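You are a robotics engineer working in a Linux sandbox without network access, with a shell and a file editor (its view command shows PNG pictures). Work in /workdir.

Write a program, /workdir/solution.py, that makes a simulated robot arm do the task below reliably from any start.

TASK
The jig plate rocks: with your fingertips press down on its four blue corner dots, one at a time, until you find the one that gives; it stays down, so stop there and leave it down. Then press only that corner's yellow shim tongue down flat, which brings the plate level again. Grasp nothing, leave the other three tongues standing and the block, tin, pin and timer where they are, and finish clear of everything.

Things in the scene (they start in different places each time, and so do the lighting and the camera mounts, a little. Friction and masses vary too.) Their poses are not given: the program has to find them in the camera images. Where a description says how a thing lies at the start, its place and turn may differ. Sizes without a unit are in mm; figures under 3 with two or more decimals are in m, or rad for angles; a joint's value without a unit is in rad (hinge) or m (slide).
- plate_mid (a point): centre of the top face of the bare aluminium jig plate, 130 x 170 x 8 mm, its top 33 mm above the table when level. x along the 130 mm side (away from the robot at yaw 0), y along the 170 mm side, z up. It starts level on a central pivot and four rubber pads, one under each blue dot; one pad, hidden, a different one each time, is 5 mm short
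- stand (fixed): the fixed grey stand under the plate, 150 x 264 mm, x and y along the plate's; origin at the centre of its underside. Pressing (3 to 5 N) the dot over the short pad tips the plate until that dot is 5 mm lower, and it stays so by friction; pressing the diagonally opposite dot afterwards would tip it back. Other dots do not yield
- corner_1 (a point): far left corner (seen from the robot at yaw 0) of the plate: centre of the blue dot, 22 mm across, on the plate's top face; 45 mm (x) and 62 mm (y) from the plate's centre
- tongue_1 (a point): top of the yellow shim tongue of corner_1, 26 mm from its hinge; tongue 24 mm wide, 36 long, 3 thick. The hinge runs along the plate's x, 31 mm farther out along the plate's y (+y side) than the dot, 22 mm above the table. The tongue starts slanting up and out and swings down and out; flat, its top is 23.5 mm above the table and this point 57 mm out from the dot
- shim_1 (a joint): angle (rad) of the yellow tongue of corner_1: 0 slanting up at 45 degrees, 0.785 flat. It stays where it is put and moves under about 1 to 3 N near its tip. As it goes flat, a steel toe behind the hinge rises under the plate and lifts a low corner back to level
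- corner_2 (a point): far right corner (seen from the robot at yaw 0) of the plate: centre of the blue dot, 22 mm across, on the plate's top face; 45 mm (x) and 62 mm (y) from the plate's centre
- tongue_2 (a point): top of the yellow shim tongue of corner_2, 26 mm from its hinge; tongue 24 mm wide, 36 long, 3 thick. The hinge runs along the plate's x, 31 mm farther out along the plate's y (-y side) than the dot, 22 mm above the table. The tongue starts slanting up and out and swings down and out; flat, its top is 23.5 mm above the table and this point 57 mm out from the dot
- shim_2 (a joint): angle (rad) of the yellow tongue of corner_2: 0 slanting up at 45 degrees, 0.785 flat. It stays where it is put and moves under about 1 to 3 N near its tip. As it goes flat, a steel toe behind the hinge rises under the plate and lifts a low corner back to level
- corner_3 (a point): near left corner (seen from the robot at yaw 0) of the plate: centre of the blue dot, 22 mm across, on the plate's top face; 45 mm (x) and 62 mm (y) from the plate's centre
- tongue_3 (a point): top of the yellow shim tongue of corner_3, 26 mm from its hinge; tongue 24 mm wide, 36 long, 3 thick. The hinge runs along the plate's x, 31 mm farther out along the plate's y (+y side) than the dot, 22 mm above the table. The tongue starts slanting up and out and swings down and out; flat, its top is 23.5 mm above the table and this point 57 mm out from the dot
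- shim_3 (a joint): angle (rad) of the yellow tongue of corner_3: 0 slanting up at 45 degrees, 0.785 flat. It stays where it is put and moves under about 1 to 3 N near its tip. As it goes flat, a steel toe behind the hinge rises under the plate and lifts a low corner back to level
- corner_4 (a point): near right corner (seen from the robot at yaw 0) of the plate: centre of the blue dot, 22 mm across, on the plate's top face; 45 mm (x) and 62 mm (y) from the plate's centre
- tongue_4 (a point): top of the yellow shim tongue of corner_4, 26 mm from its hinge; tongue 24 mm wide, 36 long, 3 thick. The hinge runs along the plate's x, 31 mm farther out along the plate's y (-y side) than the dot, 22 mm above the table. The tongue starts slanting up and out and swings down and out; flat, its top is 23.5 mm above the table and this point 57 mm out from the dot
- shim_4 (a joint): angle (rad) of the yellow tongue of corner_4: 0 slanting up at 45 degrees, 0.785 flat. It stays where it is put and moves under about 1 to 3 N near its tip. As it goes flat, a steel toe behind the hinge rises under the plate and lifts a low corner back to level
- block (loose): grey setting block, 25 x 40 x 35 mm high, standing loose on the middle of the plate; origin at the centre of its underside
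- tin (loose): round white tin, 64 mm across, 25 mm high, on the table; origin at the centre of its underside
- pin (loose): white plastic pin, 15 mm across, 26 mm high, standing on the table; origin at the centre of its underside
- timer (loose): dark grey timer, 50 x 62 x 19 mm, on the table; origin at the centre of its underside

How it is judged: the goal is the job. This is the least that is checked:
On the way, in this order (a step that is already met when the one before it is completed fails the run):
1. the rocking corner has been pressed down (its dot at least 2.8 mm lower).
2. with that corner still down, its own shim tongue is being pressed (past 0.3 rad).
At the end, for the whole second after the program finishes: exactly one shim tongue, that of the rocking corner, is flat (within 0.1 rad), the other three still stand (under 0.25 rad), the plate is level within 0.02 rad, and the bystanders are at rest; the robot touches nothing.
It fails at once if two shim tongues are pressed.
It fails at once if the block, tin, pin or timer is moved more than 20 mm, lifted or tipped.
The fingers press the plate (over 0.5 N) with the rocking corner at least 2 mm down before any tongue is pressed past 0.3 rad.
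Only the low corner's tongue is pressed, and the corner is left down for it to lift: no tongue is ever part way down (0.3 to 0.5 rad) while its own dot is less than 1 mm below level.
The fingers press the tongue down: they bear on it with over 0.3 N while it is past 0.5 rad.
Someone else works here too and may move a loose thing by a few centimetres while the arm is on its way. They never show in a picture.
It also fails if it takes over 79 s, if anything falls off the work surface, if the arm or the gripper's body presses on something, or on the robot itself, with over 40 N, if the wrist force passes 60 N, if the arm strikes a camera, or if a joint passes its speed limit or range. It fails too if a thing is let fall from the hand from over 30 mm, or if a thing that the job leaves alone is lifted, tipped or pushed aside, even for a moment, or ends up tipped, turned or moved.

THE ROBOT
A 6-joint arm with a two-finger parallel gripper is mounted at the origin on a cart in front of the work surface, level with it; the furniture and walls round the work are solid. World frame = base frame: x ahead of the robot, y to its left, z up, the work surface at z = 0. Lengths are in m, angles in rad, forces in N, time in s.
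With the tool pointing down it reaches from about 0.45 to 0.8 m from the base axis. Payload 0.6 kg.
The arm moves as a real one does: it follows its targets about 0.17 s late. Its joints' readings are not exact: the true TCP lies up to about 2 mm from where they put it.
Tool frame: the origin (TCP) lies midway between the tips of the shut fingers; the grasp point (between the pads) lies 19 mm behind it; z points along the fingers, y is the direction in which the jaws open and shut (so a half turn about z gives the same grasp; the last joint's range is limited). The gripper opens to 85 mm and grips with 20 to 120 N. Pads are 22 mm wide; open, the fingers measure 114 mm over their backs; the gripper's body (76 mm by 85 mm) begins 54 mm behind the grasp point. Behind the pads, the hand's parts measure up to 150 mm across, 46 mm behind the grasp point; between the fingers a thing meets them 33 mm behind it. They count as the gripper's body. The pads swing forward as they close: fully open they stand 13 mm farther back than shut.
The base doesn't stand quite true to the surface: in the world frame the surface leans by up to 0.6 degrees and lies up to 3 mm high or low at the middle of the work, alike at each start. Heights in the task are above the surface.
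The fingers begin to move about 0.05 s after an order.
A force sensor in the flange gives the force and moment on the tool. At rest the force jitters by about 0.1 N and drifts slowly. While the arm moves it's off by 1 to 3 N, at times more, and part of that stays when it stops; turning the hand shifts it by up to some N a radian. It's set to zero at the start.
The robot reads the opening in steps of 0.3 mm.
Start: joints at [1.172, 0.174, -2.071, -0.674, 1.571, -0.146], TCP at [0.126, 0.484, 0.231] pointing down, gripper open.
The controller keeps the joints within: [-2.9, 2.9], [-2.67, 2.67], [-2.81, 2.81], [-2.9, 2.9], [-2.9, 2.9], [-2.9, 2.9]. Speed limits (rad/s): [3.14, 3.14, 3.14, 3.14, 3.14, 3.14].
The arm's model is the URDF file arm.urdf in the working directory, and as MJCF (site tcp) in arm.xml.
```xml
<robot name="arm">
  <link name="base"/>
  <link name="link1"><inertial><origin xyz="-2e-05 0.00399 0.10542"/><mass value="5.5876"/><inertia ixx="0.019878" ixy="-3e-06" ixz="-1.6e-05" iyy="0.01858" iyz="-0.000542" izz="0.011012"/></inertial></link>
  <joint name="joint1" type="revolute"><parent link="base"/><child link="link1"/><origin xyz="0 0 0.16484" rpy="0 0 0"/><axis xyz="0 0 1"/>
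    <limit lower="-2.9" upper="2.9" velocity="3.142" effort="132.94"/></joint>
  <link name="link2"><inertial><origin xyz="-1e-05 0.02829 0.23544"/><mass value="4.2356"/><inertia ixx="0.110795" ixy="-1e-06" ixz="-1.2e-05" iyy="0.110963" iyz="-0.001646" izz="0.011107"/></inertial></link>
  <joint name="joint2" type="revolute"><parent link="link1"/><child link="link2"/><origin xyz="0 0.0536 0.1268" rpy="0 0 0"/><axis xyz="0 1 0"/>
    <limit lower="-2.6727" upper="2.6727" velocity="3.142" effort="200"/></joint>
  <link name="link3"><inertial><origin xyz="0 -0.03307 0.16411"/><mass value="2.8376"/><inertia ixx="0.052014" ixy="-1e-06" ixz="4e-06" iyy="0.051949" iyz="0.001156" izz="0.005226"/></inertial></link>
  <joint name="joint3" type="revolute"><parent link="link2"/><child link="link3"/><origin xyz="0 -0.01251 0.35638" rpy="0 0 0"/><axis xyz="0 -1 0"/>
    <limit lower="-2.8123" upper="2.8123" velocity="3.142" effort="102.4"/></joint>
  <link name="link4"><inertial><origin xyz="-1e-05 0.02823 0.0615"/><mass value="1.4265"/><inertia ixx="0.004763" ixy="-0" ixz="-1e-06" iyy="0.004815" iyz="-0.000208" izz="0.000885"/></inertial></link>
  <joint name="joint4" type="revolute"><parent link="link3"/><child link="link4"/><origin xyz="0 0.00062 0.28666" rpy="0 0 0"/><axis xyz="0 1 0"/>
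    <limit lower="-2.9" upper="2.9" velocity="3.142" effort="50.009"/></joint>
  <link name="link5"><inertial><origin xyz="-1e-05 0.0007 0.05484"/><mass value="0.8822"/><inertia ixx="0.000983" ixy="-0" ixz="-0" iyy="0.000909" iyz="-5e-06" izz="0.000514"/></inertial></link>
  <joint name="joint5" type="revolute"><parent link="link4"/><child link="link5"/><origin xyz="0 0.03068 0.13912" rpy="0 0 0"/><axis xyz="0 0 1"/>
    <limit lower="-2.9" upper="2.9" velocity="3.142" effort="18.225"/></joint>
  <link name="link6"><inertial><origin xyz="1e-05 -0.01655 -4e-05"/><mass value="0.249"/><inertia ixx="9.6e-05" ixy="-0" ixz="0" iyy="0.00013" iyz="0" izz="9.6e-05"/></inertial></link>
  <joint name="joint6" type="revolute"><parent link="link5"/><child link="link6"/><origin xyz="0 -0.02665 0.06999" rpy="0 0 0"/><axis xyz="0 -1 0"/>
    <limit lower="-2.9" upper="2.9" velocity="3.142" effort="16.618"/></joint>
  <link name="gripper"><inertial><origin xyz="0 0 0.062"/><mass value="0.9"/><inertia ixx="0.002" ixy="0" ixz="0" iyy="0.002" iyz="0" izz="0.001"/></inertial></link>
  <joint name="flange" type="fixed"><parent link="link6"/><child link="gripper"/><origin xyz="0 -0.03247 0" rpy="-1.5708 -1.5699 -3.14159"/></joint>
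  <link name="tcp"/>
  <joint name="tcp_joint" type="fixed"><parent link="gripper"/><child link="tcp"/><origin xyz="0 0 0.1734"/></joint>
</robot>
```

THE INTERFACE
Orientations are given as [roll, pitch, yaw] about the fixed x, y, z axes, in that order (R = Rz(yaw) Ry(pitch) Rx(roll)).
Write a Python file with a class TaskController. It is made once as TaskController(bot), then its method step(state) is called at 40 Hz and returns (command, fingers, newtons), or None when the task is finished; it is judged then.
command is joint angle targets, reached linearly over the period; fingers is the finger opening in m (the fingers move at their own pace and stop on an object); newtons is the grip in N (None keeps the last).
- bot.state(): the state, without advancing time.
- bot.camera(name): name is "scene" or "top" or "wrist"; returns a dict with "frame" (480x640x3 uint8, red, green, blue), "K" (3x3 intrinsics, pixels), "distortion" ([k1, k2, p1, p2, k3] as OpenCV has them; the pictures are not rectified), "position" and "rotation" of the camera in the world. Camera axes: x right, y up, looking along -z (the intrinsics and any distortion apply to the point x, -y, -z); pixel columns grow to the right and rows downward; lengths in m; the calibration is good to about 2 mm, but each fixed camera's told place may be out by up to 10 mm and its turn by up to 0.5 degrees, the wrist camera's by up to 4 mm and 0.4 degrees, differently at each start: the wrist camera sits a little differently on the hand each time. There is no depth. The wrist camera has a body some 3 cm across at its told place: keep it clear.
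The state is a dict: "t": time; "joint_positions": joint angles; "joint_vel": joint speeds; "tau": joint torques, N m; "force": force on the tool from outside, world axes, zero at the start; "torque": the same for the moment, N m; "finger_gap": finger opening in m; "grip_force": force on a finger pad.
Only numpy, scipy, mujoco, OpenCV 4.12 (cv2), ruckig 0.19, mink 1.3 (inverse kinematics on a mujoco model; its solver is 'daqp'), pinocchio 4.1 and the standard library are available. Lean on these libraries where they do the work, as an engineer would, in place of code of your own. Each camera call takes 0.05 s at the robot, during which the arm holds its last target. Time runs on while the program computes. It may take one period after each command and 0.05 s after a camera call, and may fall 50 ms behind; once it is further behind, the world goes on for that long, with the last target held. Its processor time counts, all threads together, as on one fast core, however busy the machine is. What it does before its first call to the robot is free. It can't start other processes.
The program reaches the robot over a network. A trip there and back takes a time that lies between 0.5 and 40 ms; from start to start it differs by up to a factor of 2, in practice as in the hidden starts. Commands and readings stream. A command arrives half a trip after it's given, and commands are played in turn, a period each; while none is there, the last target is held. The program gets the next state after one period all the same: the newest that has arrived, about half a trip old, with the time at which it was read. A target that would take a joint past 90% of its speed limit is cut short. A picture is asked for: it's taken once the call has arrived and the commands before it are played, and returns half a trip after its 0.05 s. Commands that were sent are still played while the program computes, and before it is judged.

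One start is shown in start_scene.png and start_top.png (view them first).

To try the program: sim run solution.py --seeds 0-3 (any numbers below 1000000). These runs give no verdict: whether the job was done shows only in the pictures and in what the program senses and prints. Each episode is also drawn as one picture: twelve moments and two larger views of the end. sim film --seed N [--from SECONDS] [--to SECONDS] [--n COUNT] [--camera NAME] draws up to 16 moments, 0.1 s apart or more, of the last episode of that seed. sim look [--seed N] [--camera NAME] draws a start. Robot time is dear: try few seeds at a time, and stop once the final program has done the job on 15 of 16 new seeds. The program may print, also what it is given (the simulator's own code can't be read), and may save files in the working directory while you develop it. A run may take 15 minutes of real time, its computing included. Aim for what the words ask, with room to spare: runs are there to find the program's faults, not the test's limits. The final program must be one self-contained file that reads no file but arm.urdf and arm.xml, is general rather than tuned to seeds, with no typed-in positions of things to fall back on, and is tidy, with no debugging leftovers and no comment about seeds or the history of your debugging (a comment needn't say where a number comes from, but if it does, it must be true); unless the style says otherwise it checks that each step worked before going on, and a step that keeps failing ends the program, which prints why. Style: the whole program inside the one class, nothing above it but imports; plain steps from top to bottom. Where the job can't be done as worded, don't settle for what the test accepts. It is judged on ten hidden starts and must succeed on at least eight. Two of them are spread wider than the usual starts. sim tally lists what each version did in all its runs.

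View /workdir/start_scene.png

View /workdir/start_top.png

```bash
cd /workdir; ls -la; cat arm.xml; sim --help; nproc
```

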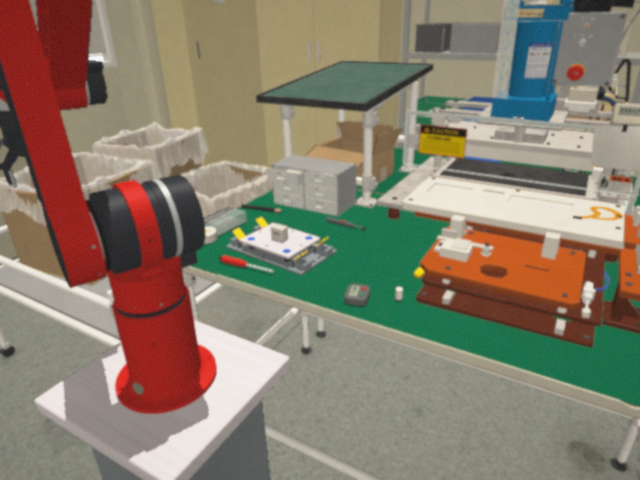

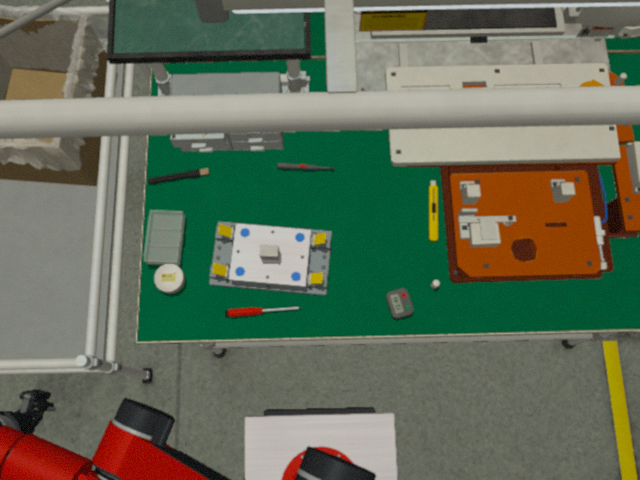

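```text
total 952
drwxr-xr-x  3 agent agent   4096 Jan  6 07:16 .
drwxr-xr-x 23 root  root    4096 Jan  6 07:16 ..
-rw-r--r--  1 agent agent   3061 Jan  1  1970 arm.urdf
-rw-r--r--  1 agent agent   2100 Jan  1  1970 arm.xml
drwxr-xr-x  2 agent agent   4096 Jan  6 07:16 pics
-rw-r--r--  1 agent agent 470383 Jan  1  1970 start_scene.png
-rw-r--r--  1 agent agent 479465 Jan  1  1970 start_top.png
<mujoco model="arm">
  <compiler angle="radian" eulerseq="XYZ"/>
  <worldbody>
    <body name="link1" pos="0 0 0.16484" euler="0 0 0">
      <joint name="joint1" axis="0 0 1" range="-2.9 2.9" armature="1.93"/>
      <inertial pos="-2e-05 0.00399 0.10542" mass="5.5876" fullinertia="0.019878 0.01858 0.011012 -3e-06 -1.6e-05 -0.000542"/>
      <body name="link2" pos="0 0.0536 0.1268" euler="0 0 0">
        <joint name="joint2" axis="0 1 0" range="-2.6727 2.6727" armature="3.21"/>
        <inertial pos="-1e-05 0.02829 0.23544" mass="4.2356" fullinertia="0.110795 0.110963 0.011107 -1e-06 -1.2e-05 -0.001646"/>
        <body name="link3" pos="0 -0.01251 0.35638" euler="0 0 0">
          <joint name="joint3" axis="0 -1 0" range="-2.8123 2.8123" armature="1.12"/>
          <inertial pos="0 -0.03307 0.16411" mass="2.8376" fullinertia="0.052014 0.051949 0.005226 -1e-06 4e-06 0.001156"/>
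          <body name="link4" pos="0 0.00062 0.28666" euler="0 0 0">
            <joint name="joint4" axis="0 1 0" range="-2.9 2.9" armature="0.336"/>
            <inertial pos="-1e-05 0.02823 0.0615" mass="1.4265" fullinertia="0.004763 0.004815 0.000885 -0 -1e-06 -0.000208"/>
            <body name="link5" pos="0 0.03068 0.13912" euler="0 0 0">
              <joint name="joint5" axis="0 0 1" range="-2.9 2.9" armature="0.106"/>
              <inertial pos="-1e-05 0.0007 0.05484" mass="0.8822" fullinertia="0.000983 0.000909 0.000514 -0 -0 -5e-06"/>
              <body name="link6" pos="0 -0.02665 0.06999" euler="0 0 0">
                <joint name="joint6" axis="0 -1 0" range="-2.9 2.9" armature="0.0956"/>
                <inertial pos="1e-05 -0.01655 -4e-05" mass="0.249" fullinertia="9.6e-05 0.00013 9.6e-05 -0 0 0"/>
                <body name="gripper" pos="0 -0.03247 0" euler="-1.5708 -1.5699 -3.14159">
                  <inertial pos="0 0 0.062" mass="0.9" diaginertia="0.002 0.002 0.001"/>
                  <site name="tcp" pos="0 0 0.1734"/>
                </body>
              </body>
            </body>
          </body>
        </body>
      </body>
    </body>
  </worldbody>
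</mujoco>usage: sim [-h] {run,look,film,tally} ...

positional arguments:
  {run,look,film,tally}

options:
  -h, --help            show this help message and exit
4
```

```bash
cd /workdir; sim run --help; sim look --help; sim film --help; sim tally --help; for s in 1 2 3 4 5 6; do sim look --seed $s --camera top; done; sim look --seed 1 --camera wrist; ls pics
```

```text
usage: sim run [-h] [--seeds SEEDS] [--film] program

positional arguments:
  program

options:
  -h, --help     show this help message and exit
  --seeds SEEDS
  --film
usage: sim look [-h] [--seed SEED] [--camera CAMERA]

options:
  -h, --help       show this help message and exit
  --seed SEED
  --camera CAMERA
usage: sim film [-h] [--seed SEED] [--from START] [--to STOP] [--n N]
                [--camera CAMERA]

options:
  -h, --help       show this help message and exit
  --seed SEED
  --from START
  --to STOP
  --n N
  --camera CAMERA
usage: sim tally [-h] [program]

positional arguments:
  program

options:
  -h, --help  show this help message and exit
picture: /workdir/pics/look_1.png
picture: /workdir/pics/look_2.png
picture: /workdir/pics/look_3.png
picture: /workdir/pics/look_4.png
picture: /workdir/pics/look_5.png
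picture: /workdir/pics/look_6.png
picture: /workdir/pics/look_7.png
look_1.png
look_2.png
look_3.png
look_4.png
look_5.png
look_6.png
look_7.png
```

```bash
cd /workdir; python -c "
import cv2,numpy as np
im=[cv2.imread(f'pics/look_{i}.png') for i in range(1,8)]
print([i.shape for i in im])
cv2.imwrite('m.png',np.vstack([np.hstack(im[0:3]),np.hstack(im[3:6])]))"
```

View /workdir/m.png

View /workdir/pics/look_7.png

```text
[(480, 640, 3), (480, 640, 3), (480, 640, 3), (480, 640, 3), (480, 640, 3), (480, 640, 3), (480, 640, 3)]
```

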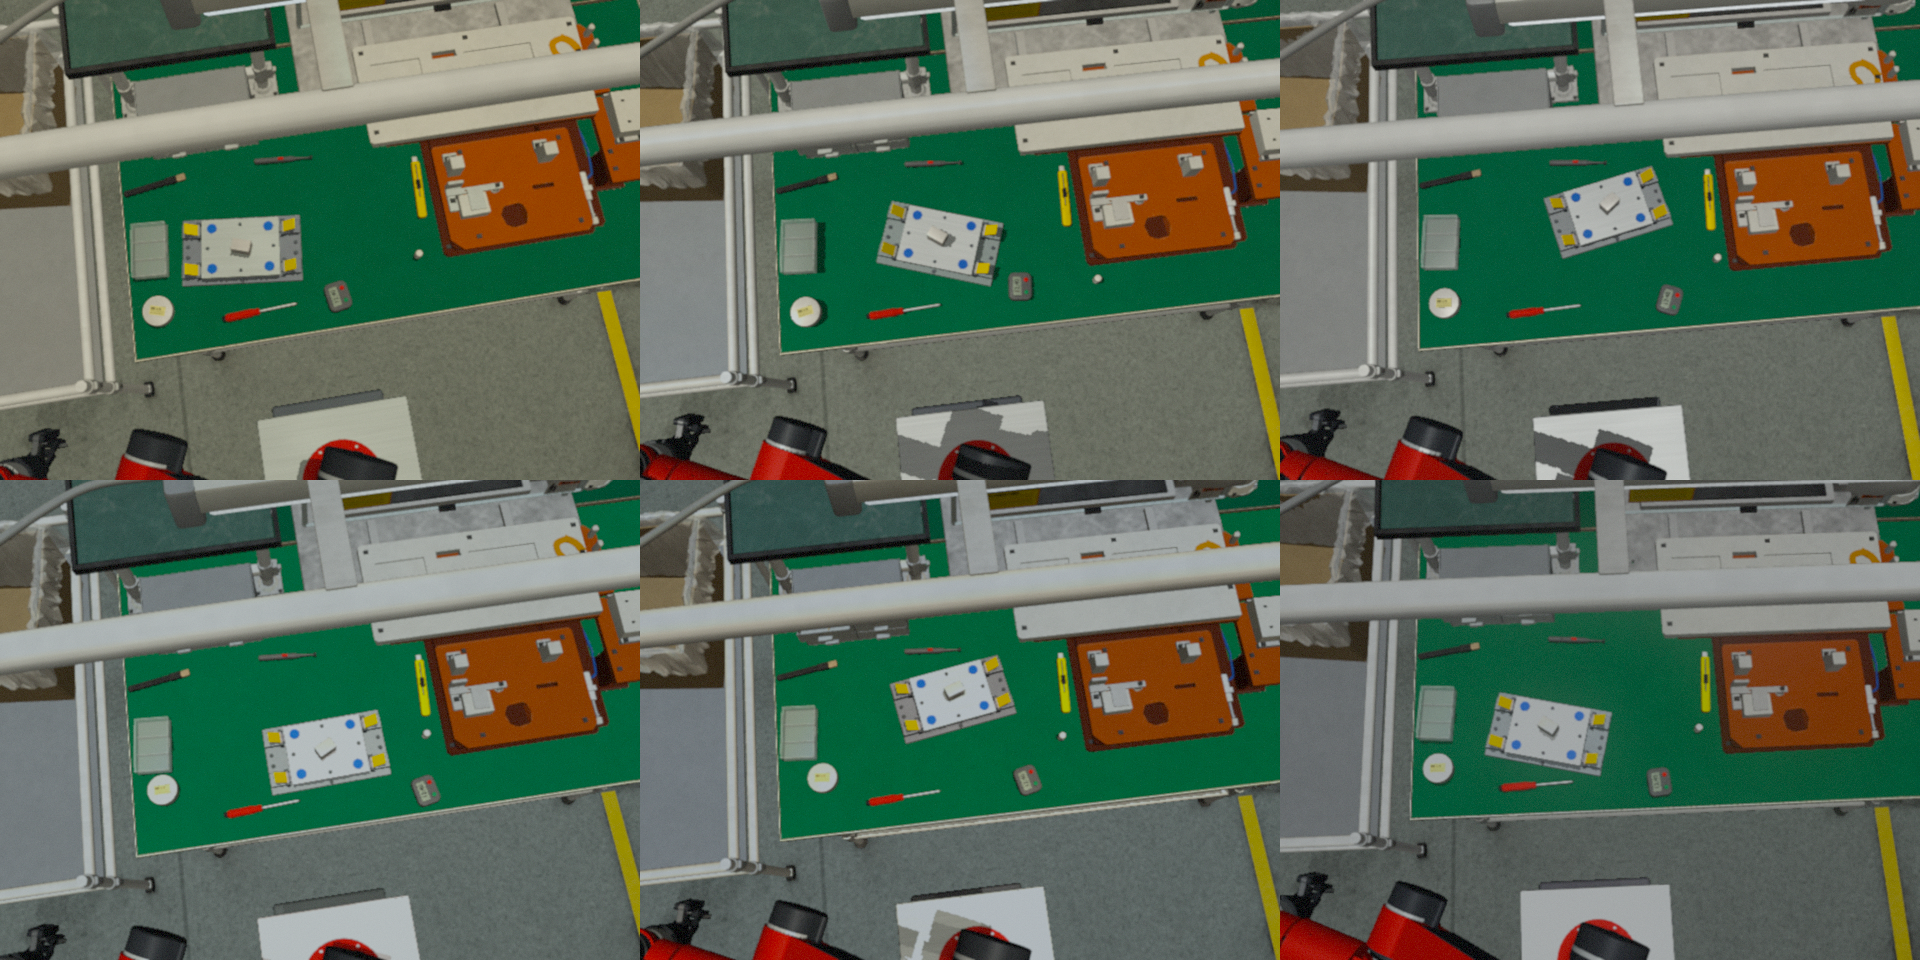

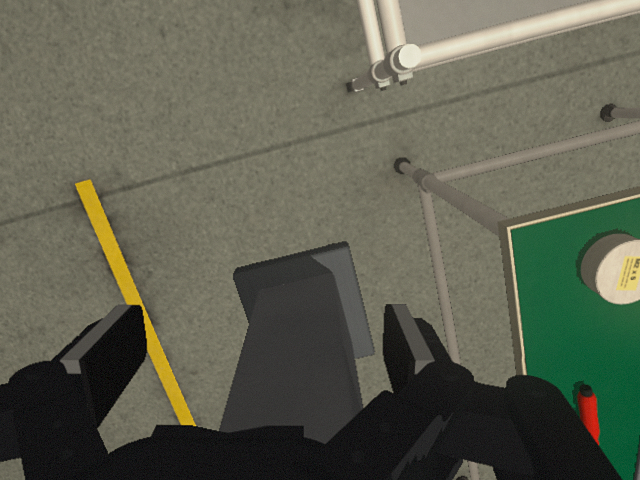

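```bash
cd /workdir; mkdir -p d; cat > probe.py <<'E'
import numpy as np, pickle, mujoco
class TaskController:
    def __init__(s,bot):
        s.bot=bot
        c={n:bot.camera(n) for n in ('scene','top','wrist')}
        st=bot.state()
        pickle.dump((c,st),open('d/p0.pkl','wb'))
        np.set_printoptions(precision=4,suppress=True)
        for n in c: print(n,{k:v for k,v in c[n].items() if k!='frame'})
        print(st)
        m=mujoco.MjModel.from_xml_path('arm.xml');d=mujoco.MjData(m);d.qpos[:]=st['joint_positions'];mujoco.mj_kinematics(m,d)
        R=d.site_xmat[0].reshape(3,3);p=d.site_xpos[0];print(p,R)
        print(R.T@(c['wrist']['position']-p),R.T@c['wrist']['rotation'])
    def step(s,st): return None
E
sim run probe.py --seeds 1
```

```text
seed 1: ran (1.5 s)
  peaks (forces smoothed over 0.04 s; joint_speed as a share of its limit): {'wrist_N': 0.43, 'joint_speed': 0.0}
  printed:
    scene {'K': array([[460.2718,   0.    , 323.3847],
           [  0.    , 460.2718, 240.1229],
           [  0.    ,   0.    ,   1.    ]]), 'distortion': array([-0.0125,  0.    ,  0.    ,  0.    ,  0.    ]), 'position': array([-0.3748, -0.5728,  0.555 ]), 'rotation': array([ 1.1285,  0.012 , -1.0136])}
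    top {'K': array([[610.0842,   0.    , 317.0977],
           [  0.    , 610.0842, 245.6739],
           [  0.    ,   0.    ,   1.    ]]), 'distortion': array([-0.02,  0.  ,  0.  ,  0.  ,  0.  ]), 'position': array([0.1782, 0.0171, 1.3207]), 'rotation': array([ 0.2341,  0.0149, -1.7308])}
    wrist {'K': array([[402.6195,   0.    , 312.2674],
           [  0.    , 402.6195, 233.6748],
           [  0.    ,   0.    ,   1.    ]]), 'distortion': array([-0.0357,  0.    ,  0.    ,  0.    ,  0.    ]), 'position': array([0.1566, 0.5465, 0.3656]), 'rotation': array([-0.3005,  0.003 , -0.2543])}
    {'t': 0.1917, 'joint_positions': array([ 1.1717,  0.1796, -2.0799, -0.6685,  1.5708, -0.1462]), 'joint_vel': array([-0.0006, -0.0003,  0.0002, -0.0011, -0.0002, -0.0008]), 'tau': array([ -0.1359, -22.1523,  15.7715,  -4.7158,   0.0463,  -0.0418]), 'force': array([ 0.0132,  0.1155, -0.1861]), 'torque': array([ 0.0001, -0.0015,  0.0033]), 'grip_force': 0.0, 'finger_gap': 0.085544}
    [0.1234 0.479  0.2234] [[ 0.251   0.968  -0.0079]
     [ 0.9678 -0.2511 -0.0186]
     [-0.02   -0.0029 -0.9998]]
    [ 0.0708  0.0147 -0.1437] [-0.0674 -0.2909  0.2566]
1 run
```

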